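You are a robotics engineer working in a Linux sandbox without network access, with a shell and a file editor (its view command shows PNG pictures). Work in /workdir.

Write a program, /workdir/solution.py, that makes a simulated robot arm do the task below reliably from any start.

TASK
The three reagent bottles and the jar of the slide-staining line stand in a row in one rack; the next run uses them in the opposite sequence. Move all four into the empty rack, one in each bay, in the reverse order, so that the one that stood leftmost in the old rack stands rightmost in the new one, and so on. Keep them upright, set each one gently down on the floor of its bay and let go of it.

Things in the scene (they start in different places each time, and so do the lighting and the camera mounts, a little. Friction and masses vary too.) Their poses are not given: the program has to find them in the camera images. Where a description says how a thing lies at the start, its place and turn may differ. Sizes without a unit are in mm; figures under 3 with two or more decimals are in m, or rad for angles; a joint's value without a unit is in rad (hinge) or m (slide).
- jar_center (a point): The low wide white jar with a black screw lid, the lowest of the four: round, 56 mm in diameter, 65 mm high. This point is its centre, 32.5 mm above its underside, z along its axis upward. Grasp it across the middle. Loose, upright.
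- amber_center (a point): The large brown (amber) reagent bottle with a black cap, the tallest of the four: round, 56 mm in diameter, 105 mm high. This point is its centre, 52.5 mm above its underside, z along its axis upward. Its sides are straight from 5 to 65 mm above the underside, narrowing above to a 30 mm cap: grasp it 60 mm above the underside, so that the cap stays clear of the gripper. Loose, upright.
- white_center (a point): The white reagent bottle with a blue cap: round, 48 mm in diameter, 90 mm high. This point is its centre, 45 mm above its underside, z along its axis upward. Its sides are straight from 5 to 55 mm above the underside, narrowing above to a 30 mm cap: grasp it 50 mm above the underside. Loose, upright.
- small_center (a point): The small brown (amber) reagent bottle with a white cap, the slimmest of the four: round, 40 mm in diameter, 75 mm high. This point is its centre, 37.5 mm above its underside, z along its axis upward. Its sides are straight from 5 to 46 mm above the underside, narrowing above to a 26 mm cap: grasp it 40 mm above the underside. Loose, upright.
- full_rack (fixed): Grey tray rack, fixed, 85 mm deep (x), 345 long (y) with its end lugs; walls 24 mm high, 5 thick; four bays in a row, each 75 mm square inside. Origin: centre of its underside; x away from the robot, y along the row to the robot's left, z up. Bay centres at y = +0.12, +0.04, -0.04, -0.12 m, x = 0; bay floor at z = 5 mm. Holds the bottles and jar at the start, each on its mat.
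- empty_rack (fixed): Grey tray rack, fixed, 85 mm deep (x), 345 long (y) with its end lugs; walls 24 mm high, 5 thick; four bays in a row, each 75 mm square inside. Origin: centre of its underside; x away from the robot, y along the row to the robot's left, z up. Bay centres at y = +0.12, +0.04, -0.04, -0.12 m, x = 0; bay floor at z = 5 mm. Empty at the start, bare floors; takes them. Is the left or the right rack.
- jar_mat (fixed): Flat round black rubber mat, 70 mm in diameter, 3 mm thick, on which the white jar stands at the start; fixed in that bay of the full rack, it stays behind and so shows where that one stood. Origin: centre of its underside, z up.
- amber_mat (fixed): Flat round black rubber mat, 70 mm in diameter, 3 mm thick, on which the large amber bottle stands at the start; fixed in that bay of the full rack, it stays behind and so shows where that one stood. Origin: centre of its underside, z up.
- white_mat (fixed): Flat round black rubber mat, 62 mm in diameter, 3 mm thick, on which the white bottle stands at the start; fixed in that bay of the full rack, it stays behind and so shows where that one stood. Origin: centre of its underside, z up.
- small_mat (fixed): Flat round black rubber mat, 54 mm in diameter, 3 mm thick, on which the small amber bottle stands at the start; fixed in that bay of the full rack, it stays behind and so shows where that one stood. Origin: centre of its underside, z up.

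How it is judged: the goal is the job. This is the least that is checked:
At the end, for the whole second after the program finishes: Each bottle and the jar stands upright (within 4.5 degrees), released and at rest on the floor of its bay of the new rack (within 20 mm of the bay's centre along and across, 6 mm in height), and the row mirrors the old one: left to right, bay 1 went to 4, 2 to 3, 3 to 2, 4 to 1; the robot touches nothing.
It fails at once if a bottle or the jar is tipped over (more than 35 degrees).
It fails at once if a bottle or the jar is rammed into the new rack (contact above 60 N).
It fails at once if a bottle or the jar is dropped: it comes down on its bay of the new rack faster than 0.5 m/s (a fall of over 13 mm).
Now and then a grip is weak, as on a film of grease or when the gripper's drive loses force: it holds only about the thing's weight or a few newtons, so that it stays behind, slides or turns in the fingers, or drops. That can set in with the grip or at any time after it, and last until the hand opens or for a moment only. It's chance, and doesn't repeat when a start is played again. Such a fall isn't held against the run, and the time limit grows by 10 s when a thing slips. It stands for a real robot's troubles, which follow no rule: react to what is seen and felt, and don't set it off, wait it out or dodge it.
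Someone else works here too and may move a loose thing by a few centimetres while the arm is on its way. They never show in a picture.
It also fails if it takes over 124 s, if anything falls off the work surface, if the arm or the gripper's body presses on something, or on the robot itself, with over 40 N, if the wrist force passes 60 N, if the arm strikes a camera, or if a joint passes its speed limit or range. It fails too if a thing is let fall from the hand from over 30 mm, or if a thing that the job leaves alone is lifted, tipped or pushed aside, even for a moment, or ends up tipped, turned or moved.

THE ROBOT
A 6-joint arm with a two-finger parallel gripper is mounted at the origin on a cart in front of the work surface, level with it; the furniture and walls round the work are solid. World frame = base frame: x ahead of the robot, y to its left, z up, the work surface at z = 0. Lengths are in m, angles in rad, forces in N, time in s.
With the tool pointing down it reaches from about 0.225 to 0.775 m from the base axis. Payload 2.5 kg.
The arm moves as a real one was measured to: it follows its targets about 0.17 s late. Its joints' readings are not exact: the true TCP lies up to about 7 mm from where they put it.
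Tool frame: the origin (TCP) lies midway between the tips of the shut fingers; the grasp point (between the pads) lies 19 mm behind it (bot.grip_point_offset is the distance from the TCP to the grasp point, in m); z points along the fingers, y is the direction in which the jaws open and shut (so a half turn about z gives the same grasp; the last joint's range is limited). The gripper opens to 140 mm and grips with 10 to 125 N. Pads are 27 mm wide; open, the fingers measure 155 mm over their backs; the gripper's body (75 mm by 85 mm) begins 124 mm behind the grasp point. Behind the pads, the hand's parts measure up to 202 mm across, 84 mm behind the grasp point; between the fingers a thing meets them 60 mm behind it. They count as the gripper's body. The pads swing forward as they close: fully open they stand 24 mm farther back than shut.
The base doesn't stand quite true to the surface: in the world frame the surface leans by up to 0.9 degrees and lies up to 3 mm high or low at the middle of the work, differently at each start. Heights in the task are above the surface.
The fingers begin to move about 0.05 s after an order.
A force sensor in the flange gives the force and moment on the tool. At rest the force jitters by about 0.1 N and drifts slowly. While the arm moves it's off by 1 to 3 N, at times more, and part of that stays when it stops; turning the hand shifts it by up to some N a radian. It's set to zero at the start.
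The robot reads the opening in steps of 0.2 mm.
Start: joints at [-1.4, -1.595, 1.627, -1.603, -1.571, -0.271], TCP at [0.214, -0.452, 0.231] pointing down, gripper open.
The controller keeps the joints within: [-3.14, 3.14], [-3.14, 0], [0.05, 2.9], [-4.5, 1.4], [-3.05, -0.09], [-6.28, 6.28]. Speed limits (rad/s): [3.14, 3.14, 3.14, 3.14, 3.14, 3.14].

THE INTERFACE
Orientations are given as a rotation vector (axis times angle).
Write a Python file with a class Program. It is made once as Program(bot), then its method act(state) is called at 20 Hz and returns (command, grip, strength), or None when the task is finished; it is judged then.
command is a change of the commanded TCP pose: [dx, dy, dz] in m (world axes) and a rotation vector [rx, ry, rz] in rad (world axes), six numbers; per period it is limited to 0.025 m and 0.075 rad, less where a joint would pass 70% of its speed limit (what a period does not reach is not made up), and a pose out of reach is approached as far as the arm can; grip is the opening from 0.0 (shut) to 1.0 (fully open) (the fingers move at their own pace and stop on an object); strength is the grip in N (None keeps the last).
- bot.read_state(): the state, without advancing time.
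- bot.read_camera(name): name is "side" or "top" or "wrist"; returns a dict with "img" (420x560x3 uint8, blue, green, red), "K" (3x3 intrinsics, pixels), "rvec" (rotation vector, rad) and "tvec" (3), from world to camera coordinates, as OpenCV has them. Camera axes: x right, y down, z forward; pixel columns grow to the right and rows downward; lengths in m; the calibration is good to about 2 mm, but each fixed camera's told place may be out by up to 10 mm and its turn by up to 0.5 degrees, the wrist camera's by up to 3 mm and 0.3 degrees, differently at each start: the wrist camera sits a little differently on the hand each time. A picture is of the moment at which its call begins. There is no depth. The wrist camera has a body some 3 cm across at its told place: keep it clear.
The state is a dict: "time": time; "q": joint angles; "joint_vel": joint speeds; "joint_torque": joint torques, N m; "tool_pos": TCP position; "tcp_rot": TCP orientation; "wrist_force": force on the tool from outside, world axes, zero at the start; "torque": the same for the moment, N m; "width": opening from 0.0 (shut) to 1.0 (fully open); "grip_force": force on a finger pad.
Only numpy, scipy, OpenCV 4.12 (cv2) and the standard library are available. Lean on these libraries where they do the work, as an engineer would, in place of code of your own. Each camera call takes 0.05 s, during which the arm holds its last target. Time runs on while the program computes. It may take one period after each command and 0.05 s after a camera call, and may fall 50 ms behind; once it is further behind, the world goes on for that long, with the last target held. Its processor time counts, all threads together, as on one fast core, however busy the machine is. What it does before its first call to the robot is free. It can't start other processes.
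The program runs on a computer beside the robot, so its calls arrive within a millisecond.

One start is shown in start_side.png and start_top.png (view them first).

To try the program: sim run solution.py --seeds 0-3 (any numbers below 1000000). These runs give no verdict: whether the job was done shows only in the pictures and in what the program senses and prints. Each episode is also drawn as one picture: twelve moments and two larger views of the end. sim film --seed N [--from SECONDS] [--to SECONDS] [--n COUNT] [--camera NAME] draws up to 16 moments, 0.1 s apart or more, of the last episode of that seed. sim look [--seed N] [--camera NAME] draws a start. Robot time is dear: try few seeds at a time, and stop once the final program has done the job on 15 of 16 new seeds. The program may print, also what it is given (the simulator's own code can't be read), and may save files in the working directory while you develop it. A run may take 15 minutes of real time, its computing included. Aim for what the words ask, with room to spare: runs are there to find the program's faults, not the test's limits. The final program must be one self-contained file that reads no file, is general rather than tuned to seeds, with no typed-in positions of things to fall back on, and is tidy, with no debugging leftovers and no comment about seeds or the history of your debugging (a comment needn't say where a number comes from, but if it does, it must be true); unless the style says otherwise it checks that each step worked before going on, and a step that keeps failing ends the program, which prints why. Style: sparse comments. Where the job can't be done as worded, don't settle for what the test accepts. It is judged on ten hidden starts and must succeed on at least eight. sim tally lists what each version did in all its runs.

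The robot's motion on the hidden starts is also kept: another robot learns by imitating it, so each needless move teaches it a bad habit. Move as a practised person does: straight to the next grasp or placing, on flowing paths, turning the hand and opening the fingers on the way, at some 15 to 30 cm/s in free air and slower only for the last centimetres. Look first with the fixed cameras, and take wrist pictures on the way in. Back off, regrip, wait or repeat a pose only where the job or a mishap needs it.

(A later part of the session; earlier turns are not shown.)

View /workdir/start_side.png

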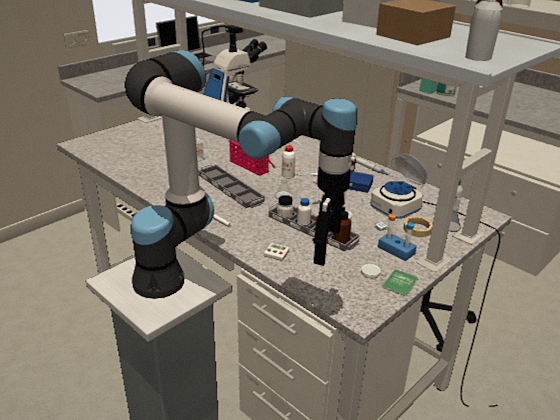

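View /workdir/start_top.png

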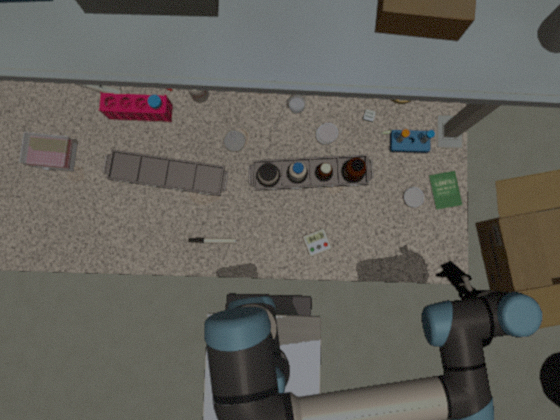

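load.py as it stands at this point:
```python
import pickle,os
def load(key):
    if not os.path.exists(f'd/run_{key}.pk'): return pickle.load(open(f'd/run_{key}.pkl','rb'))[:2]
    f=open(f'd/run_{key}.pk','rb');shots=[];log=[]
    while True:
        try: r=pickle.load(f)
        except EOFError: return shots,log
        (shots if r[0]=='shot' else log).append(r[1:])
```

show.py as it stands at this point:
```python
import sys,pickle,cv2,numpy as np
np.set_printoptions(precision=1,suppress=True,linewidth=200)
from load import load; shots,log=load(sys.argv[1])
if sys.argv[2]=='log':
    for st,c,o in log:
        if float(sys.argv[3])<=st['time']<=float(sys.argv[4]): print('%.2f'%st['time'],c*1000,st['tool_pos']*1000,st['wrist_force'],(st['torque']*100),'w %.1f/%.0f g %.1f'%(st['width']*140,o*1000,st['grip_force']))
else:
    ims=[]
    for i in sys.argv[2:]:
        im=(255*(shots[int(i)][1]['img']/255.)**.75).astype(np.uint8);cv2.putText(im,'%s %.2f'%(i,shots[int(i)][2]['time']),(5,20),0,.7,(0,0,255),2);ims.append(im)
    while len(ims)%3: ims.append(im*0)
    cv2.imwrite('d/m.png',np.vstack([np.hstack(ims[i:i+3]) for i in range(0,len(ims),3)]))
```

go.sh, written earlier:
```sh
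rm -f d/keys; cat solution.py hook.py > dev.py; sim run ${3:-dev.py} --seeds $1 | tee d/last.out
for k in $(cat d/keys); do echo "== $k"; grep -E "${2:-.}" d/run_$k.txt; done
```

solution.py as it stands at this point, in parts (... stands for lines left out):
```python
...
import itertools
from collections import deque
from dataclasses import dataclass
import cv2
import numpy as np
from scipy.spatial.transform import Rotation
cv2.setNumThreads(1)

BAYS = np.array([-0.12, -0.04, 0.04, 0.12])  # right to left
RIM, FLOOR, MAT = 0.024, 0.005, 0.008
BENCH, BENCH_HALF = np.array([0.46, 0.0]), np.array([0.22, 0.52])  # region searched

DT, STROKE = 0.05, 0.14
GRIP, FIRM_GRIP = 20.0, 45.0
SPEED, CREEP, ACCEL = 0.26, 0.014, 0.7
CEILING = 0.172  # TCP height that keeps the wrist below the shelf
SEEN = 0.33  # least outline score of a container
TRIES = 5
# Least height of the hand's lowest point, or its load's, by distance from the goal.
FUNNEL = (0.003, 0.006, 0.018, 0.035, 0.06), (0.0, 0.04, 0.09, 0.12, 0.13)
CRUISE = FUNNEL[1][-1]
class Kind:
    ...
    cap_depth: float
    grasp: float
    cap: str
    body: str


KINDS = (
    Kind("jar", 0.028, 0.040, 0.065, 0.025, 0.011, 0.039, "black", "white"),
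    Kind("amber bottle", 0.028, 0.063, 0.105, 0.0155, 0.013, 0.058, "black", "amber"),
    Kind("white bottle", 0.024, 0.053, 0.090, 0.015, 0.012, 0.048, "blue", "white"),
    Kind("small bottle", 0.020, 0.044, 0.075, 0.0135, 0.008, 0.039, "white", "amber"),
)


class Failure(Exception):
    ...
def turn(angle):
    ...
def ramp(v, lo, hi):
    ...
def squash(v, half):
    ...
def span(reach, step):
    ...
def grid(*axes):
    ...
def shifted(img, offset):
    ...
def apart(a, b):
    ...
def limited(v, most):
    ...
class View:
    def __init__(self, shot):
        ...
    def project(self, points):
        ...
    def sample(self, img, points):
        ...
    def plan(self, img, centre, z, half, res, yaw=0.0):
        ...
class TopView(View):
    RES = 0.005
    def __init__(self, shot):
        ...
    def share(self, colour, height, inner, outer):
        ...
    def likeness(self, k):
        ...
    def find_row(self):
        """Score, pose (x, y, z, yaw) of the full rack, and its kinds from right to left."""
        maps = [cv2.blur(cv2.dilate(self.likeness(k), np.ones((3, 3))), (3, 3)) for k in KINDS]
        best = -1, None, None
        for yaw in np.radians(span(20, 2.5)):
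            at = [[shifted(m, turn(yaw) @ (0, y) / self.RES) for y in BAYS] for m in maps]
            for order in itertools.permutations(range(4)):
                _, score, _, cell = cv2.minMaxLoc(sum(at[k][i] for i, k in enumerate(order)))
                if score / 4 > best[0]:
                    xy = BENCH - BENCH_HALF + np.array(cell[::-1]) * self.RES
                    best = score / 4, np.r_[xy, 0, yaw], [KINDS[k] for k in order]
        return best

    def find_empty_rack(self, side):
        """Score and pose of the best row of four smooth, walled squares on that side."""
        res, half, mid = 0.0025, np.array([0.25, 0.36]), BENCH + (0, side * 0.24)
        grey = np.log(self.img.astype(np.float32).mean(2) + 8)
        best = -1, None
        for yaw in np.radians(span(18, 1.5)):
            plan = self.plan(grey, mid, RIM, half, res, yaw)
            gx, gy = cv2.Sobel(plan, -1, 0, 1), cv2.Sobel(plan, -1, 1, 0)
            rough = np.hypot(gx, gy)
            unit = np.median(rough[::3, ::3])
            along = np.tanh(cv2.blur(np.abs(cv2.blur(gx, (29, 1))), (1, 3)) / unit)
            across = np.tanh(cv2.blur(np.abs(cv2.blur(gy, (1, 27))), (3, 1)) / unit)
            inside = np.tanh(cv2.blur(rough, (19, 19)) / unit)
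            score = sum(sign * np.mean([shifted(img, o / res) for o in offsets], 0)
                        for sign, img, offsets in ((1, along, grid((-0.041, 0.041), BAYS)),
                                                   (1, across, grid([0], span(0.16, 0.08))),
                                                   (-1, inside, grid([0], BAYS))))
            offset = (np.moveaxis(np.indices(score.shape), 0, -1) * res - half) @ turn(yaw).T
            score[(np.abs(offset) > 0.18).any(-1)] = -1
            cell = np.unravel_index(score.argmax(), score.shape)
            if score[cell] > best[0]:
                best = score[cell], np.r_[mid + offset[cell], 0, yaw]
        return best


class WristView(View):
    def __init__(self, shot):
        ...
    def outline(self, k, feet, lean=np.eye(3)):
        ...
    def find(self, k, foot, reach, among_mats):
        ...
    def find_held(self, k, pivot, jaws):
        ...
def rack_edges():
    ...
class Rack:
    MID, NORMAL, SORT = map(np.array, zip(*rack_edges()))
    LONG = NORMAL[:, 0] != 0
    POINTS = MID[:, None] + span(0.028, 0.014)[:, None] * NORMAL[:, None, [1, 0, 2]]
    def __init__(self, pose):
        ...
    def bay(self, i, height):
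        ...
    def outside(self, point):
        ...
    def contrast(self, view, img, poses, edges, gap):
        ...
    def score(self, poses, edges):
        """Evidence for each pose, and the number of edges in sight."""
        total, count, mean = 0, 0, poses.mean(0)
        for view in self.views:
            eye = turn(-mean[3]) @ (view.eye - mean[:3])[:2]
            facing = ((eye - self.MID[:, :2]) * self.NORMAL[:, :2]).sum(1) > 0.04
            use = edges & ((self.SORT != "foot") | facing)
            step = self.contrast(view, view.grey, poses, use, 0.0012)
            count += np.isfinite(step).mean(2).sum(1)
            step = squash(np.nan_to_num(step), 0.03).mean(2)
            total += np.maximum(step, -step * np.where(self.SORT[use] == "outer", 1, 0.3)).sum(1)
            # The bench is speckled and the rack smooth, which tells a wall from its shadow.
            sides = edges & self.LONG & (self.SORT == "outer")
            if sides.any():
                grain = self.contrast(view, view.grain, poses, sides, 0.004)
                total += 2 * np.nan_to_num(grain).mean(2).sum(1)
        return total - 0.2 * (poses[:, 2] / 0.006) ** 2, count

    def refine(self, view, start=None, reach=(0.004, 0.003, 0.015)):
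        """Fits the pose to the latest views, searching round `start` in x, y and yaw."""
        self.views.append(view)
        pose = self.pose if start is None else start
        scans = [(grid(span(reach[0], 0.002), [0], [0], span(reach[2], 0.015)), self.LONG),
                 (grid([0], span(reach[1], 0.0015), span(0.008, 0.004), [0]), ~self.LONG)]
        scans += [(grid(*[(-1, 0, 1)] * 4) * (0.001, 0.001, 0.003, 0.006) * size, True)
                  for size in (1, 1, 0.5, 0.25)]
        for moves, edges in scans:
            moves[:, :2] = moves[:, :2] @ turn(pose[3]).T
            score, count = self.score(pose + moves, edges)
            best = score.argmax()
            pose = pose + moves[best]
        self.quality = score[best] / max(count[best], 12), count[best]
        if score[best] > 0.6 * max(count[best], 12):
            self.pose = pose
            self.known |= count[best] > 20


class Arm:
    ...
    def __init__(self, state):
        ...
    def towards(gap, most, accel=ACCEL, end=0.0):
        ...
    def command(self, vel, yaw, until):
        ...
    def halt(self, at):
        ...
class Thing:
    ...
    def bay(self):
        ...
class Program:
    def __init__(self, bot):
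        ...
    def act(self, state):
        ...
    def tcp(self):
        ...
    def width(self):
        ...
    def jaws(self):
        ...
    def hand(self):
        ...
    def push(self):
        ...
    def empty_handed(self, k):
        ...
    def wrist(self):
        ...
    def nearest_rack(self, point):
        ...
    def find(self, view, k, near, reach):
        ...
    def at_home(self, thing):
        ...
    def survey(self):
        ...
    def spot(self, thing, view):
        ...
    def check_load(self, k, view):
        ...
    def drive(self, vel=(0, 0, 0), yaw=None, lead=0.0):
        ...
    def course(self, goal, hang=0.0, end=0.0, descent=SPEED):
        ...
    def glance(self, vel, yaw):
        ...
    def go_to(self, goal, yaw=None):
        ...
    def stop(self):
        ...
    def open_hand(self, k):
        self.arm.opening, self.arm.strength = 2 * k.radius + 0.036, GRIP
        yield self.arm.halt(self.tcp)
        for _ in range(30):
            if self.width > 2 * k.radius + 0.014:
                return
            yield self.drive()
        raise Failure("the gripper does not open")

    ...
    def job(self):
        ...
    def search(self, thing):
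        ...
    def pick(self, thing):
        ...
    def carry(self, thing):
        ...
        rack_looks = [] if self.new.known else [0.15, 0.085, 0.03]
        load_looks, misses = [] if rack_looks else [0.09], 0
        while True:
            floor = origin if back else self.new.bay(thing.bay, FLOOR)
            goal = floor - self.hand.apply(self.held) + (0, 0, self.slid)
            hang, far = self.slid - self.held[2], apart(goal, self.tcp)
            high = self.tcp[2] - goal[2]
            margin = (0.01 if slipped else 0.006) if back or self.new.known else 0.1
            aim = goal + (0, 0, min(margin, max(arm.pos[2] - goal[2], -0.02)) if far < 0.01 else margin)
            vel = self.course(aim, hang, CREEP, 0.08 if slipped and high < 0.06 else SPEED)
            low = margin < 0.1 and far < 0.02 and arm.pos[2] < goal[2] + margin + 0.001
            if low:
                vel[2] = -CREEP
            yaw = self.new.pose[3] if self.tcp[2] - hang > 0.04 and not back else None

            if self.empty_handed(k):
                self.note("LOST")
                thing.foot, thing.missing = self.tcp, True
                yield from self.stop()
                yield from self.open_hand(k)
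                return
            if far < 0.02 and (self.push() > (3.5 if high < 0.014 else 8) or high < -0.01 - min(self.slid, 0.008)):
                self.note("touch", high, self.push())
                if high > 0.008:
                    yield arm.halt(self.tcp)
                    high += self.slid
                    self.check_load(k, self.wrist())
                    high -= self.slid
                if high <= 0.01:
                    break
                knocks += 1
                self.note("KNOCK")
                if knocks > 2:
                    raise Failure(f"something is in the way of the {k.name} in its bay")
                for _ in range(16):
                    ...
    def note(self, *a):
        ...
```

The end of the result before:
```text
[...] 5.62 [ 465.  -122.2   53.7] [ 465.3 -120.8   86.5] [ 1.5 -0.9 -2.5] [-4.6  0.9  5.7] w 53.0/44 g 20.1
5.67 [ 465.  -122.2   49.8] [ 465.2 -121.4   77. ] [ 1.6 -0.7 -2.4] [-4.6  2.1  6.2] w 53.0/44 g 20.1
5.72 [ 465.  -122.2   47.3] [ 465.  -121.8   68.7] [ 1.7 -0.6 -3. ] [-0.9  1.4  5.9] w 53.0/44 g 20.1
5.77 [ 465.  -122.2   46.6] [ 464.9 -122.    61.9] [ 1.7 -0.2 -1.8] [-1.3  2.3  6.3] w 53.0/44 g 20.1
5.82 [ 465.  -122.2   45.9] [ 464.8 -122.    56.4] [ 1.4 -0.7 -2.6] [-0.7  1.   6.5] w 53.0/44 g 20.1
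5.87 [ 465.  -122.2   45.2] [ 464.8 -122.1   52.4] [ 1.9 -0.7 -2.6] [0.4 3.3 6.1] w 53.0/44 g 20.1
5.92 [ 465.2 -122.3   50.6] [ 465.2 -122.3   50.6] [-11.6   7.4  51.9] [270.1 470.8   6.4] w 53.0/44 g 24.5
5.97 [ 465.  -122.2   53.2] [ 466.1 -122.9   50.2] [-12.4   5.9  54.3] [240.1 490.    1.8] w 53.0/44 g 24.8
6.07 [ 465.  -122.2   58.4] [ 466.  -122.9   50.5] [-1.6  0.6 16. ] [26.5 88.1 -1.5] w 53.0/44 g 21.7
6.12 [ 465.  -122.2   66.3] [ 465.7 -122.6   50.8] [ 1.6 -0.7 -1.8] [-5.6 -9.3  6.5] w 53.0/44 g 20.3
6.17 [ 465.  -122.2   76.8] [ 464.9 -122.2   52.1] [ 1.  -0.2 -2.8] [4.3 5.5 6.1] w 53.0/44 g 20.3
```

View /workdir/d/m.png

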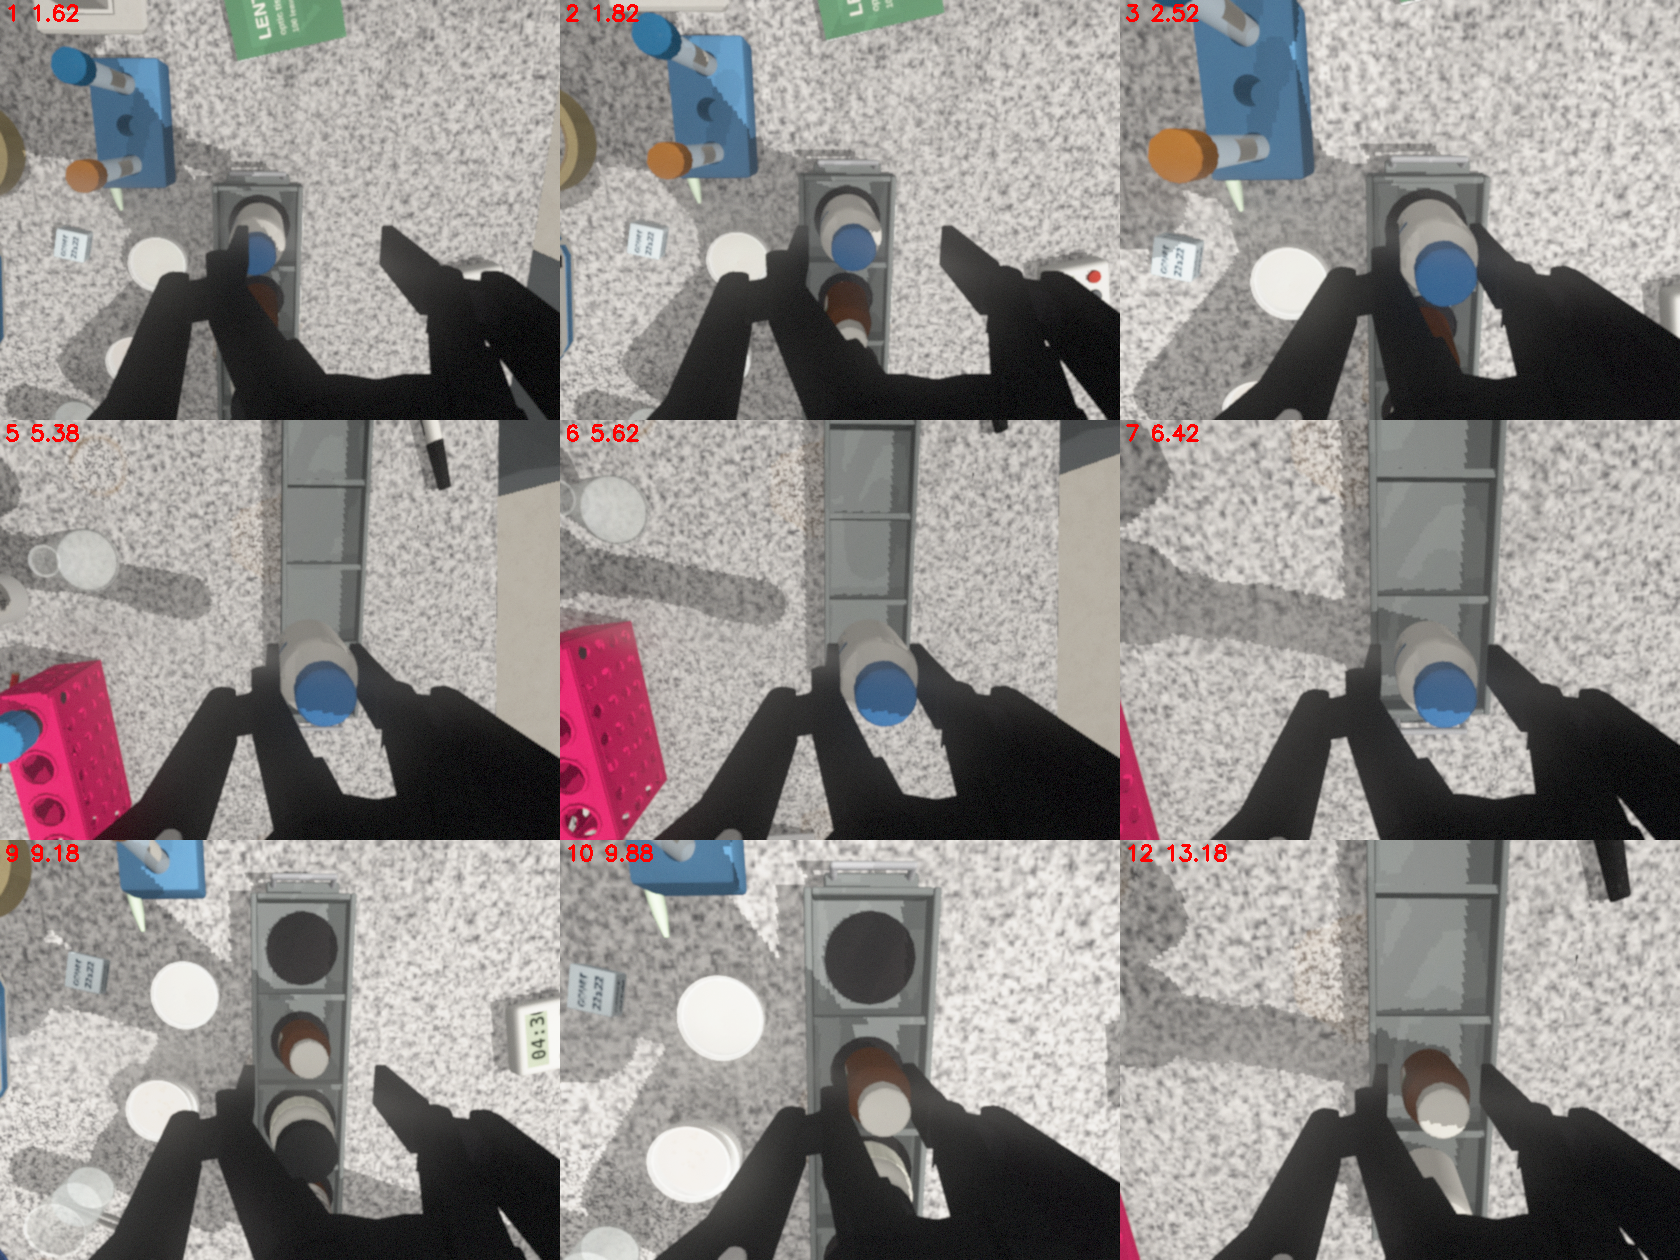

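```bash
cd /workdir; cat > t6.py <<'E'
from solution import *
import solution
from load import load
import re,glob,time,sys
np.set_printoptions(precision=1,suppress=True,linewidth=200)
def vec(s): return np.array([float(x) for x in s.split()])/1000
D=[]
for f in sorted(glob.glob('d/run_*.txt')):
    txt=open(f).read();key=f[6:-4]
    m=re.search(r'survey \S+ \S+ \[(.*?)\] \[(.*?)\]',txt)
    if not m: continue
    shots,_=load(key)
    L={n:[(int(a),vec(b)) for a,b in re.findall(r'#(\d+) %s \[(.*?)\]'%n,txt)] for n in ('old','new')}
    V={i:WristView(shots[i][1]) for n in L for i,_ in L[n]}
    D.append((key,vec(m[1]),vec(m[2]),L,V))
def truth(views,p):
    r=Rack(p);r.views=views
    for _ in range(2):
      for mv in (grid([0],span(.008,.001),span(.012,.0015),[0]),grid(span(.003,.001),[0],span(.002,.001),span(.015,.004))):
        p=p+mv[r.score(p+mv,True)[0].argmax()]
    return p
if __name__=='__main__':
  for key,go,gn,L,V in D:
    T=truth([V[i] for i,_ in L['new'][1:4]],L['new'][-1][1]); TA=truth([V[i] for i,_ in L['new'][-3:]],L['new'][-1][1])
    r=Rack(gn);out=[]
    for i,_ in L['new'][:3]:
        t=time.time();r.refine(V[i],r.guess,(.05,.035,.06));t=time.time()-t;out.append((r.pose-T)[1:3]*1000)
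    out.append('|')
    for i,_ in L['new'][3:]: r.refine(V[i]);out.append((r.pose-T)[1:3]*1000)
    To=truth([V[i] for i,_ in L['old'][:4]],L['old'][-1][1]);ro=Rack(go);oo=[]
    for n,(i,p) in enumerate(L['old'][:6]):
        if n<2: ro.refine(V[i],np.r_[To[:2]+(.002,-.002),ro.pose[2:]],(.012,.006,.06))
        else: ro.refine(V[i])
        oo.append((ro.pose-To)[2]*1000)
    print(key,'z %.1f %.1f'%(T[2]*1e3,TA[2]*1e3),*out,'%.3f'%t,' old z %.1f'%(To[2]*1e3),np.array(oo))
E
python3 t6.py
python3 - <<'E'
s=open('solution.py').read()
a=s.index("        scans = [(grid(span(reach[0]");b=s.index("        self.quality")
s=s[:a]+'''        # Heights are tried along the line of sight, where they trade least against x and y.
        rays = [v.eye - self.pose[:3] for v in self.views]
        side, along = turn(-pose[3]) @ np.mean(rays, 0)[:2] / np.mean(rays, 0)[2]
        scans = [(grid(span(reach[0], 0.002), [0], [0], span(reach[2], 0.015)), self.LONG),
                 (grid([0], span(reach[1], 0.0012), span(0.012, 0.003), [0]), ~self.LONG),
                 (grid(span(0.001, 0.001), span(0.006, 0.0015), span(0.009, 0.003), [0]), True)]
        scans += [(grid(*[(-1, 0, 1)] * 4) * (0.001, 0.001, 0.002, 0.006) * size, True) for size in (1, 0.5)]
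        for moves, edges in scans:
            moves[:, 0] += moves[:, 2] * side
            moves[:, :2] = moves[:, :2] @ turn(pose[3]).T
            score, count = self.score(pose + moves, edges)
            best = score.argmax()
            pose = pose + moves[best]
'''+s[b:]
s=s.replace("total - 0.2 * (poses[:, 2] / 0.006) ** 2","total - 0.2 * ((poses[:, 2] - 0.005) / 0.006) ** 2")
s=s.replace("np.r_[xy, 0, yaw]","np.r_[xy, 0.005, yaw]").replace("offset[cell], 0, yaw]","offset[cell], 0.005, yaw]")
open('solution.py','w').write(s)
E
sed -i 's/r=Rack(gn)/r=Rack(gn*(1,1,0,1)+(0,0,.005,0))/; s/ro=Rack(go)/ro=Rack(go*(1,1,0,1)+(0,0,.005,0))/' t6.py; echo; python3 t6.py
```

```text
69742779 z 2.5 3.0 [0.4 3. ] [0.2 2.3] [0.2 0.8] | [-0.2  0. ] [0.9 3.8] [-0.1  0.5] 0.040  old z 3.0 [-3.   3.8  3.3  0.5 -4.5 -2.5]
70404249 z 10.8 12.8 [ 1.4 -5.5] [ 1. -2.] [ 0.5 -1.3] | [ 0.2 -0.8] [0.7 1.2] [1.  2.4] 0.039  old z 7.3 [-2.8  0.7 -0.6 -2.1 -0.6 -0.1]
71129181 z 8.0 11.5 [-1.5 -1.5] [-1.8  0.5] [ 0.1 -1.8] | [0.1 1.2] [0.4 0.5] [0.2 3.2] 0.040  old z 3.5 [ 3.5 -0.5  0.2  2.   1.2  1.2]
72895401 z 3.5 5.0 [-1.4 -3. ] [-0.7 -1.5] [-0.7 -1. ] | [-0.7 -1. ] [-0.5  1.2] [-0.9  1.2] 0.041  old z 7.5 [-0.5  0.3  0.3  1.8  1.   0.3]
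75081736 z 10.0 12.0 [ -0.7 -11.5] [ 0.4 -1.3] [-0.   0.2] | [-0.  -0.8] [-0.2 -1. ] [-0.9  1.7] 0.039  old z 6.8 [-6.5 -3.   1.7  0.5  0.7  1.2]
78954757 z 4.5 3.0 [-1.9  1.7] [-1.4 -3.8] [-1.6  0.7] | [-0.4 -0.8] [-0.4  0. ] [-1.4  0.5] 0.040  old z 4.3 [ 2.  -1.  -1.   1.2  1.2  2. ]
79132693 z 3.5 6.0 [-1.1  0.5] [ 0.4 -2.5] [-0.3 -1. ] | [-0.5  2. ] [0.2 3.3] [-0.5  4.5] 0.038  old z 5.0 [-2.3 -2.8 -3.  -2.5 -1.   3.3]
79318499 z 3.0 6.0 [-0.7  3.2] [-0.9  1.7] [-0.5  1.7] | [0.5 1.5] [0.5 1.5] [0. 3.] 0.039  old z 2.3 [ 0.7  0.7 -0.   3.   2.   3.2]
79616772 z -3.5 -2.0 [2.6 5.2] [1.8 2.3] [0.6 2.3] | [0.6 2.3] [ 0.  -0.8] [-1.   1.5] 0.036  old z 2.8 [-5.8 -7.3 -1.6 -0.8 -2.3 -2.6]
80019886 z 1.3 4.8 [-1.   6.5] [-0.2  6.5] [-0.2  5.7] | [-0.7  3. ] [-1.   1.2] [-1.   0.5] 0.040  old z 7.8 [-3.1 -2.6 -4.3 -2.1 -2.8 -4.3]
80128978 z 9.8 11.8 [  5.7 -11.3] [  5.3 -13.5] [ -2.7 -14.6] | [ 0.1 -1.3] [0.6 0.7] [0.8 0.5] [1.1 2.5] [0.8 2.2] [0. 2.] 0.038  old z 6.7 [-12.2 -10.2 -12.2 -11.2 -13.4  -9.2]
81545202 z 5.5 6.5 [-0.9 -0.2] [6.7 0. ] [-3.2 -2. ] | [ 0.  -0.2] [ 0.2 -0.2] [0.  0.5] 0.040  old z 2.0 [-3.5 -3.5 -0.7  0.3  2.   2. ]
81975885 z 1.5 5.5 [-0.8 -5.5] [0.3 1.8] [0. 1.] | [0.  0.3] [-1.   2.5] [-0.9  4. ] 0.040  old z 6.3 [-3.6 -3.8 -2.3  0.9  0.9  1.7]
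82641234 z 6.0 5.5 [0.5 0.3] [ 0.  -0.5] [ 0.2 -2. ] | [0.1 0.2] [ 0.1 -0.5] [ 0.  -0.5] 0.040  old z 1.3 [ 1.   0.2 -0.5 -1.3  1.   1. ]

69742779 z 2.5 3.0 [0.5 3.5] [0.3 2.5] [0.  0.5] | [0.  0.5] [1.  3.5] [-0.8  1.5] 0.050  old z 3.0 [ 2.  2. -1.  1.  0. -1.]
70404249 z 10.8 12.8 [ 1.2 -2.8] [ 1.  -0.8] [ 0.6 -0.8] | [0.1 0.2] [ 0.2 -0.8] [1.2 2.2] 0.049  old z 7.8 [-0.8 -1.8  0.2  1.2  0.2 -1.8]
71129181 z 8.0 11.5 [-1.7  0. ] [-1.1  0. ] [-0.6  1. ] | [0.1 2. ] [0.1 3. ] [0.2 3. ] 0.049  old z 3.5 [ 4.5 -0.5  0.5  1.5  1.5  1.5]
72895401 z 3.5 5.0 [-0.9 -0.5] [-0.9 -1.5] [-0.9 -1.5] | [-0.7 -1.5] [-0.3  0.5] [-0.8  1.5] 0.048  old z 7.5 [-0.5  1.5  1.5  1.5  0.5  0.5]
75081736 z 10.0 12.0 [ 2.9 -2. ] [ 0.1 -1. ] [ 0.1 -0. ] | [ 0.1 -1. ] [-0.3 -1. ] [-1.  1.] 0.050  old z 6.8 [-4.8  0.2  1.2  1.2  2.2  1.2]
78954757 z 4.5 3.0 [-1.9  2.5] [-2.   0.5] [-2.   0.5] | [-0.8 -2.5] [-0.8 -1.5] [-0.9 -1.5] 0.052  old z 5.3 [-0.3 -0.3 -2.3 -0.3 -0.3  0.7]
79132693 z 3.5 6.0 [-1.1  0.5] [ 0.6 -2.5] [-0.1  0.5] | [0.4 1.5] [0.3 2.5] [-0.4  1.5] 0.048  old z 4.5 [ 4.5  1.5 -0.5  0.5  0.5  0.5]
79318499 z 3.0 6.0 [-0.6  3. ] [-1.1  2. ] [-0.9  2. ] | [0.3 1. ] [0.3 2. ] [0.3 3. ] 0.050  old z 2.3 [ 4.7  0.7 -0.3  3.7  2.7  2.7]
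79616772 z -0.5 -2.0 [3.3 4.5] [0.8 0.5] [0.8 0.5] | [0.8 1.5] [-0.3 -3.5] [-0.3 -3.5] 0.047  old z 2.8 [-2.8 -5.8 -0.8  0.2 -0.8 -2.8]
80019886 z 1.3 4.8 [-1.   5.7] [-0.3  4.7] [-0.3  5.7] | [-0.8  2.7] [-0.8  2.7] [-1.3  1.7] 0.050  old z 7.8 [ 1.2 -2.8 -2.8  1.2 -3.8 -2.8]
80128978 z 10.8 11.8 [ 2.4 -0.8] [ 1.2 -3.8] [0.2 0.2] | [ 0.2 -0.8] [0.7 0.2] [0.7 0.2] [0.7 0.2] [0.7 1.2] [-0.3  1.2] 0.049  old z 7.7 [0.3 3.3 2.3 1.3 2.3 1.3]
81545202 z 5.5 6.5 [10.9  2.5] [1.7 7.5] [-2.9 -1.5] | [0.2 0.5] [ 0.1 -0.5] [0.1 1.5] 0.048  old z 2.0 [-3.  2.  0.  2.  2.  2.]
81975885 z 1.5 5.5 [3.1 4.5] [0.7 3.5] [0.7 3.5] | [0.2 0.5] [-0.8  3.5] [-0.7  4.5] 0.050  old z 6.3 [-2.3 -2.3 -2.3  0.7  0.7  1.7]
82641234 z 6.0 5.5 [1.4 0. ] [0.2 0. ] [0.2 0. ] | [0.1 0. ] [ 0. -1.] [-0.1  0. ] 0.048  old z 6.8 [-1.8 -2.8 -1.8 -3.8 -4.8 -4.8]
```

```bash
cd /workdir; python3 - <<'E'
s=open('solution.py').read()
s=s.replace("GRIP, FIRM_GRIP = 20.0, 45.0","GRIP, FIRM_GRIP = 16.0, 45.0").replace("0.26, 0.014, 0.7","0.26, 0.016, 0.7")
s=s.replace("0.025, 0.011, 0.039,","0.025, 0.011, 0.041,")
s=s.replace("margin = (0.01 if slipped else 0.006) if back","margin = (0.013 if slipped or thing.start == 0 else 0.009) if back")
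s=s.replace("(3.5 if high < 0.014 else 8) or high < -0.01 - min(self.slid, 0.008)","(3.5 if high < 0.016 else 8) or high < -0.014 - min(self.slid, 0.006)")
s=s.replace("if high > 0.008:","if high > 0.011:").replace("if high <= 0.01:","if high <= 0.011:")
s=s.replace("max(arm.pos[2] - goal[2], -0.02)","max(arm.pos[2] - goal[2], -0.03)")
s=s.replace('''        for _ in range(30):
            if self.width > 2 * k.radius + 0.014:
                return
            yield self.drive()
''','''        for i in range(30):
            if self.width > 2 * k.radius + 0.014:
                return
            yield self.drive((0, 0, CREEP * (i > 8)))  # rising frees a fingertip from the rim
''')
open('solution.py','w').write(s)
E
cat > inject.py <<'E'
Hooked=Program
class Program(Hooked):
    """faults: bottle 0 stays behind; 1 has slid 16 mm; 2 is 3 cm from where expected, then falls into its bay; 3 is aimed at a divider"""
    def __init__(s,bot): super().__init__(bot); s.fault=None; s.did=set(); s.until=-1
    def pick(s,t):
        if t.start==2 and t.tries==1: t.foot=t.foot+(0.02,-0.022,0)
        ok=yield from super().pick(t)
        s.t=t; s.z0=s.tcp[2]; s.fault=t.start if ok and t.tries==1 else None
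        if s.fault==1: s.held[2]+=0.016; s.bot.grip_point_offset+=0
        if s.fault==3: s.new.pose=s.new.pose+(0,0.016,0,0)
        return ok
    def act(s,st):
        r=super().act(st)
        if r is None: return r
        z=st['tool_pos'][2]
        if s.fault==0 and z>s.z0+0.002 or s.fault==2 and apart(s.tcp,s.new.bay(s.t.bay,0))<.01 and z<s.z0+.06:
            s.fault=None; s.until=st['time']+.2; s.note('INJECT')
        if st['time']<s.until: r=(r[0],(2*s.t.kind.radius+.004)/STROKE,r[2])
        return r
E
cat solution.py hook.py inject.py > dev2.py; bash go.sh 108 . dev2.py
```

```text
seed 108: ran (36.23 s, 0.07 s of it while the program computed)
  peaks (forces smoothed over 0.04 s; joint_speed as a share of its limit): {'wrist_N': 30.54, 'joint_speed': 0.36}
  printed:
    key 73092647
seed 108 drawn, picture: /workdir/pics/film_27_108.png
1 run
== 73092647
0.00 #0 survey 0.8076 1.5964 [440.  180.    5.  -43.6] [ 355.  -264.2    5.   157.1] ['amber bottle', 'white bottle', 'small bottle', 'jar']
2.42 #1 spot amber bottle 0.4488 [1.5 9.5 0. ]
2.42 #1 old [444.2 191.8   7.  -46.6] [76. 16.]
2.62 #2 spot amber bottle 0.4585 [0. 1. 0.]
2.62 #2 old [444.2 187.7   6.  -55.6] [80. 34.]
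3.38 #3 closed 0.0545 15.2960 0.5698 [-0.5  0.   0. ]
3.58 #3 INJECT
3.67 #3 SLIP 0.0051 0.0000
3.92 #4 load 0.4994 0.0315 [ -1.    0.1 -31.5] 0.0503 8.0447
3.92 #4 touch -0.0008 5.6965
4.17 #5 placed 0.5266 [-0.5  0.   0. ]
4.28 #6 spot amber bottle 0.5163 [0. 0. 0.]
5.03 #7 closed 0.0545 15.2784 0.5661 [-0.5  0.   0. ]
6.08 #8 new [ 363.9 -261.6    6.   154.1] [94. 13.]
6.28 #9 new [ 362.4 -262.     3.   157.1] [89. 32.]
6.53 #10 new [ 362.5 -262.5    3.   157.1] [83. 53.]
6.53 #10 load 0.5758 0.0005 [-0.   0.  -0.5] 0.0545 16.1595
7.92 #10 touch 0.0000 16.0054
8.07 #11 placed 0.6041 [ 0.5 -0.5  0. ]
8.07 #11 new [ 362.7 -263.2    4.   160.1] [81. 60.]
9.68 #12 spot white bottle 0.5448 [-2.  6.  0.]
9.68 #12 old [444.5 191.3   8.  -52.6] [78. 57.]
9.82 #13 spot white bottle 0.5719 [-0.5  0.5  0. ]
9.82 #13 old [445.1 191.2   9.  -55.6] [82. 67.]
10.57 #14 closed 0.0460 15.6994 0.6730 [-1.  0.  0.]
12.38 #15 load 0.5688 0.0176 [ -1.   -0.2 -17.6] 0.0460 15.9283
13.82 #15 touch -0.0002 5.4682
13.97 #16 placed 0.5538 [-0.5  0.   0. ]
13.97 #16 new [ 362.5 -264.3    5.   157.1] [79. 64.]
16.12 #17 spot small bottle 0.5228 [-22.5  25.    0. ]
16.12 #17 old [444.9 191.7   7.  -55.6] [84. 80.]
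16.48 #18 spot small bottle 0.5435 [-0.5  0.5  0. ]
16.48 #18 old [445.  192.4   7.  -55.6] [87. 82.]
17.23 #19 closed 0.0385 16.6701 0.6241 [-1.5  0.   0. ]
19.68 #20 load 0.6193 -0.0004 [1.  0.2 0.4] 0.0383 17.2613
20.18 #20 INJECT
20.27 #20 SLIP 0.0051 0.0000
20.52 #21 load 0.3786 0.0106 [  1.    0.2 -10.6] 0.0345 43.5598
20.73 #21 touch 0.0132 6.7084
20.77 #22 load 0.3751 0.0106 [  1.    0.2 -10.6] 0.0345 46.1394
20.77 #22 KNOCK
21.68 #23 new [ 362.6 -264.5    5.   157.1] [76. 73.]
21.77 #24 new [ 362.2 -264.8    5.   157.1] [72. 83.]
21.88 #25 new [ 362.2 -264.8    6.   157.1] [69. 89.]
21.88 #25 load 0.3445 0.0106 [  1.    0.2 -10.6] 0.0345 43.5875
21.98 #26 load 0.3481 0.0106 [  1.    0.2 -10.6] 0.0345 43.5863
22.38 #27 load 0.3930 0.0096 [ 1.   0.2 -9.6] 0.0345 43.5819
22.62 #27 touch 0.0129 25.9149
22.68 #28 load 0.3683 0.0096 [ 1.   0.2 -9.6] 0.0345 48.8061
22.68 #28 KNOCK
23.57 #29 new [ 362.2 -264.8    6.   160.1] [70. 88.]
23.68 #30 new [ 362.3 -264.8    7.   160.1] [70. 88.]
23.77 #31 new [ 362.3 -264.8    7.   160.1] [70. 88.]
23.77 #31 load 0.3469 0.0106 [  1.    0.2 -10.6] 0.0345 43.5893
23.88 #32 load 0.3529 0.0106 [  1.    0.2 -10.6] 0.0345 43.5880
24.27 #33 load 0.3972 0.0096 [ 1.   0.2 -9.6] 0.0345 43.5832
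24.57 #33 touch 0.0119 24.5638
24.62 #34 load 0.3668 0.0106 [  1.    0.2 -10.6] 0.0345 48.6927
24.82 #35 placed 0.6063 [0.5 4.5 0. ]
24.82 #35 new [ 362.2 -264.8    5.   160.1] [73. 82.]
27.57 #36 spot jar 0.5366 [-0.5  1.5  0. ]
27.57 #36 old [444.9 193.1   6.  -52.6] [88. 83.]
27.77 #37 spot jar 0.5435 [-0.5 -0.5  0. ]
27.77 #37 old [445.  193.6   7.  -58.6] [90. 74.]
28.43 #38 closed 0.0544 16.9978 0.6004 [-1.   0.5  0. ]
31.43 #39 load 0.4872 0.0005 [-0.   0.  -0.5] 0.0544 16.3411
32.27 #39 touch 0.0107 7.6008
32.42 #40 placed 0.4770 [  3.5 -21.    0. ]
32.52 #41 spot jar 0.4759 [ 1. -4.  0.]
33.88 #42 closed 0.0522 14.4660 0.3533 [-3.  10.5  0. ]
33.88 #42 OFF CENTRE
```

```bash
cd /workdir; python3 show.py 73092647 4 21 22 35 40 42; python3 show.py 73092647 log 3.5 5.1;python3 show.py 73092647 log 32.0 34.2
```

View /workdir/d/m.png

View /workdir/pics/film_27_108.png

```text
3.52 [436.3  70.1  74.9] [436.2  70.1  54.4] [ 0.6 -0.2 -3.1] [ 2.  -3.4  0.2] w 54.5/44 g 16.1
3.58 [436.3  70.1  86.7] [435.9  70.2  56.8] [ 0.6 -0.6 -3. ] [ 1.1 -3.9  0.6] w 54.5/44 g 16.1
3.62 [436.3  70.1  99.7] [435.9  70.2  61.4] [ 1.2 -0.8 -3. ] [ 0.5 -5.   0.1] w 54.5/44 g 16.1
3.67 [436.1  70.1  84. ] [436.   70.1  68.3] [ 1.1 -0.4 -2.2] [ 0.4 -3.9 -0.6] w 59.7/44 g 0.0
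3.73 [436.1  70.1  84. ] [436.3  70.1  77.1] [ 0.5 -0.3  0.9] [-0.4  1.1  0. ] w 60.0/44 g 0.0
3.77 [436.1  70.1  84. ] [437.1  70.   83.6] [ 1.5 -1.   3.3] [  0.3 -11.2  -1.1] w 60.0/44 g 0.0
3.83 [436.1  70.1  84. ] [437.   70.   84.9] [ 0.8 -0.4  0.7] [-0.1 -2.9 -0. ] w 60.0/44 g 0.0
3.88 [436.1  70.1  84. ] [436.5  70.1  84.7] [ 0.9 -0.7 -0.1] [ 0.1 -3.6 -0.3] w 60.0/44 g 0.0
3.92 [436.3  70.1  84.4] [436.3  70.1  84.4] [-3.  -3.   3.1] [-15.8  64.2  -2.3] w 50.3/92 g 8.0
4.03 [436.3  70.1  84.4] [436.3  70.1  84.7] [-4.8  0.1 14.8] [ 26.  207.4   0.8] w 46.9/92 g 42.0
4.08 [436.3  70.1  84.4] [436.3  70.1  84.4] [ 1.  -0.3 -0.2] [ 0.7 -1.6 -0.2] w 56.8/92 g 0.0
4.12 [436.3  70.1  84.4] [436.2  70.1  84.3] [ 0.8 -1.  -0. ] [ 0.9 -2.9  0.6] w 69.3/92 g 0.0
4.17 [435.   70.1  84.3] [436.2  70.1  84.3] [ 0.9  0.  -0.2] [ 1.1 -4.1  0.6] w 81.7/92 g 0.0
4.28 [435.4  70.1  78.2] [436.3  70.1  84.4] [ 0.7 -0.4 -0.3] [ 1.2 -4.7 -0.8] w 92.0/92 g 0.0
4.38 [435.3  70.1  71.6] [435.7  70.1  84.3] [ 0.7 -0.3  0. ] [ 0.4 -2.2 -0.6] w 92.0/92 g 0.0
4.42 [435.3  70.1  65.1] [435.7  70.1  83.3] [ 0.4 -0.3  0.6] [ 0.7 -3.   0.6] w 92.0/92 g 0.0
4.47 [435.3  70.1  60.2] [435.7  70.1  80.5] [ 0.7 -0.   1.2] [ 0.3 -4.2 -0.4] w 92.0/92 g 0.0
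4.53 [435.3  70.1  56.7] [435.6  70.1  76.2] [ 0.9 -0.2  0.8] [ 0.8 -3.9  1.2] w 92.0/92 g 0.0
4.58 [435.3  70.1  54.5] [435.5  70.1  71.2] [ 1.2 -0.2 -0.3] [-0.  -4.5 -0.2] w 92.0/92 g 0.0
4.62 [435.3  70.1  53.5] [435.4  70.1  66.2] [ 1.1 -0.9 -0.5] [ 0.3 -3.4  0. ] w 92.0/92 g 0.0
4.67 [435.3  70.1  53.2] [435.3  70.1  62. ] [ 0.6 -0.7 -0.4] [ 1.1 -4.5  0.5] w 92.0/92 g 0.0
4.72 [435.3  70.1  53.2] [435.2  70.1  58.7] [ 0.9 -0.9 -0.3] [ 0.7 -4.2 -0.6] w 92.0/92 g 0.0
4.78 [435.3  70.1  53.2] [435.2  70.1  56.5] [ 0.8 -0.5 -0.1] [-0.4 -3.  -0.1] w 92.0/44 g 0.0
4.83 [435.3  70.1  53.2] [435.2  70.1  55.1] [ 0.9 -0.5 -0.4] [ 1.9 -3.8 -0.1] w 92.0/44 g 0.0
4.88 [435.3  70.1  53.2] [435.2  70.1  54.2] [ 0.5 -0.6 -0.7] [-0.4 -5.   0.1] w 82.1/44 g 0.0
4.92 [435.3  70.1  53.2] [435.2  70.1  53.7] [ 0.7 -0.8 -0. ] [ 1.4 -4.1  0. ] w 69.6/44 g 0.0
4.97 [435.3  70.1  53.2] [435.2  70.1  53.5] [ 0.6 -0.8  0.2] [ -5.  -59.3   0.8] w 57.1/44 g 1.6
5.03 [435.3  70.1  59.1] [435.5  70.1  53.7] [-1.8 -0.5  8.4] [ 9.7 76.5 -0.5] w 54.5/44 g 15.3
32.02 [ 382.6 -367.5   43.2] [ 382.6 -367.1   66.4] [ 0.1 -0.6 -2.5] [-3.6 -3.3  0.4] w 54.4/44 g 16.3
32.08 [ 382.6 -367.5   41.5] [ 382.6 -367.2   59. ] [ 1.2 -0.4 -3.4] [-2.1 -4.2  0. ] w 54.4/44 g 16.3
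32.12 [ 382.6 -367.5   40.7] [ 382.5 -367.2   53.1] [ 0.5 -0.2 -3.2] [-1.4 -3.4 -0.1] w 54.4/44 g 16.3
32.17 [ 382.6 -367.5   39.9] [ 382.5 -367.2   48.6] [ 0.4 -0.3 -3.4] [-0.9 -2.9  0.9] w 54.4/44 g 16.3
32.23 [ 382.6 -367.5   39.1] [ 382.4 -367.2   45.4] [ 0.4 -0.6 -3.1] [-1.4 -4.2 -0.3] w 54.4/44 g 16.3
32.27 [ 382.6 -367.6   43.4] [ 382.6 -367.6   43.4] [ 0.1 -2.9  5.1] [-73.8   9.8   2.4] w 54.4/92 g 16.9
32.33 [ 382.6 -367.6   43.4] [ 382.7 -368.1   42.3] [ 0.6 -3.5  5. ] [-89.5  -9.1   1.4] w 54.4/92 g 16.9
32.38 [ 382.6 -367.6   43.4] [ 382.5 -367.6   41.5] [ 0.2  0.2 -1.2] [ 3.9  0.7 -0. ] w 64.3/92 g 0.0
32.42 [ 382.6 -367.6   49.3] [ 382.5 -367.4   41.9] [ 0.2  0.1 -0. ] [ 1.  -1.4  0. ] w 76.6/92 g 0.0
32.52 [ 382.6 -367.6   61.2] [ 382.6 -367.6   42.9] [ 0.6 -0.5 -0.4] [-3.  -2.7 -0.1] w 91.8/92 g 0.0
32.62 [ 382.6 -367.6   71.7] [ 382.5 -367.5   45.9] [ 0.2 -0.8 -0.7] [-3.9 -3.4  1. ] w 92.0/92 g 0.0
32.67 [ 382.6 -367.6   81.5] [ 382.4 -367.4   49.1] [ 0.1 -0.3 -2.2] [-0.2 -0.8 -0.2] w 92.0/92 g 0.0
32.73 [ 382.8 -369.9   89.7] [ 382.4 -367.4   55. ] [ 0.4 -0.5 -1.5] [-0.5 -1.4 -0. ] w 92.0/92 g 0.0
32.77 [ 383.4 -374.4   95.5] [ 382.5 -367.6   62.7] [-0.1  0.2 -1.7] [ 3.1 -1.3 -1.6] w 92.0/92 g 0.0
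32.83 [ 384.3 -380.7   98.7] [ 382.7 -368.1   71.3] [ 0.1  0.4 -1.2] [ 6.4 -1.   0.3] w 92.0/92 g 0.0
32.88 [ 384.9 -385.5   99.2] [ 383.  -369.7   79.5] [-0.   0.3 -0.3] [10.7  0.2 -0.1] w 92.0/92 g 0.0
32.92 [ 385.4 -388.9   97.2] [ 383.5 -372.6   86.5] [0.7 0.2 0.9] [ 8.2 -0.5  0.1] w 92.0/92 g 0.0
32.98 [ 385.6 -391.    92.5] [ 384.  -376.6   91.8] [0.2 0.4 1. ] [ 2.1 -0.9 -0.3] w 92.0/92 g 0.0
33.02 [ 385.8 -392.    85.1] [ 384.5 -380.7   94.7] [-0.1 -0.5  0.9] [-3.6 -1.4 -0.2] w 92.0/92 g 0.0
33.08 [ 385.8 -392.3   75.2] [ 385.  -384.5   95.3] [ 0.2 -1.2  0.8] [-6.7 -3.   0.5] w 92.0/92 g 0.0
33.12 [ 385.8 -392.3   64.5] [ 385.4 -387.5   93.4] [ 0.  -1.1  1.4] [-6.6 -3.  -0.1] w 92.0/92 g 0.0
33.17 [ 385.8 -392.3   55.5] [ 385.6 -389.6   88.8] [ 0.4 -1.   0.5] [-5.5 -1.3  0. ] w 92.0/92 g 0.0
33.23 [ 385.8 -392.3   48.1] [ 385.8 -390.9   82.1] [ 1.  -0.6  0.3] [-5.5 -2.1  0.3] w 92.0/92 g 0.0
33.27 [ 385.8 -392.3   42.2] [ 385.9 -391.7   73.9] [ 0.8 -0.3  0.1] [-3.9 -2.7  0.9] w 92.0/92 g 0.0
33.33 [ 385.8 -392.3   37.7] [ 385.9 -392.    65.5] [ 0.2 -1.  -0.5] [-1.6 -2.6  0.4] w 92.0/92 g 0.0
33.38 [ 385.8 -392.3   34.8] [ 385.8 -392.1   57.5] [ 0.4 -0.5 -0.2] [-1.1 -1.  -0.3] w 92.0/92 g 0.0
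33.42 [ 385.8 -392.3   33. ] [ 385.8 -392.2   50.5] [ 0.4  0.1 -0.8] [-0.6 -2.1  0.1] w 92.0/92 g 0.0
33.48 [ 385.8 -392.3   32.3] [ 385.8 -392.2   44.8] [ 1.1 -0.4 -0.7] [-1.8 -2.2 -0.3] w 92.0/92 g 0.0
33.52 [ 385.8 -392.3   32.2] [ 385.7 -392.2   40.3] [ 0.4 -0.7 -1.1] [-0.9 -1.5  0.2] w 92.0/92 g 0.0
33.58 [ 385.8 -392.3   32.2] [ 385.7 -392.2   37.1] [ 0.5 -0.8 -1.3] [-1.4 -2.4  0.4] w 92.0/92 g 0.0
33.62 [ 385.8 -392.3   32.2] [ 385.7 -392.2   35.1] [ 0.5  0.  -0.8] [-0.8 -3.1  1. ] w 92.0/44 g 0.0
33.67 [ 385.8 -392.3   32.2] [ 385.7 -392.2   33.8] [ 0.1 -0.7  0. ] [-0.3 -1.7  0.8] w 92.0/44 g 0.0
33.73 [ 385.8 -392.3   32.2] [ 385.7 -392.2   33. ] [ 0.7 -0.4 -0.4] [-0.7 -2.3  0.3] w 82.1/44 g 0.0
33.77 [ 385.8 -392.3   32.2] [ 385.8 -392.2   32.6] [ 0.2 -0.4  0.4] [-0.6 -1.9 -0.3] w 69.6/44 g 0.0
33.83 [ 385.8 -392.3   32.2] [ 385.8 -392.2   32.4] [ 0.4 -0.3 -0.2] [-0.9 -0.7  1.5] w 57.1/44 g 0.0
33.88 [ 385.8 -392.4   32.5] [ 385.8 -392.4   32.5] [-0.5  0.9  4.5] [46.6 21.9  1.2] w 52.2/92 g 14.5
33.98 [ 385.8 -392.4   32.5] [ 385.9 -392.4   32.5] [-0.5  0.2  5. ] [37.9 28.2  1. ] w 52.2/92 g 14.5
34.02 [ 385.8 -392.4   32.5] [ 385.8 -392.3   32.4] [-0.1 -0.6  0.2] [-0.   0.2  0.4] w 62.1/92 g 0.0
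34.08 [ 385.8 -392.4   35.1] [ 385.8 -392.3   32.3] [ 0.  -0.6  0.4] [-0.5 -0.6  0.1] w 74.6/92 g 0.0
34.12 [ 385.8 -392.4   40.4] [ 385.8 -392.4   32.4] [ 0.2 -0.4 -0.3] [-2.1 -0.7  1.1] w 87.0/92 g 0.0
34.17 [ 385.8 -392.4   48.2] [ 385.8 -392.3   32.8] [ 0.4 -0.1 -0.6] [-1.1 -1.7  0.9] w 91.8/92 g 0.0
```

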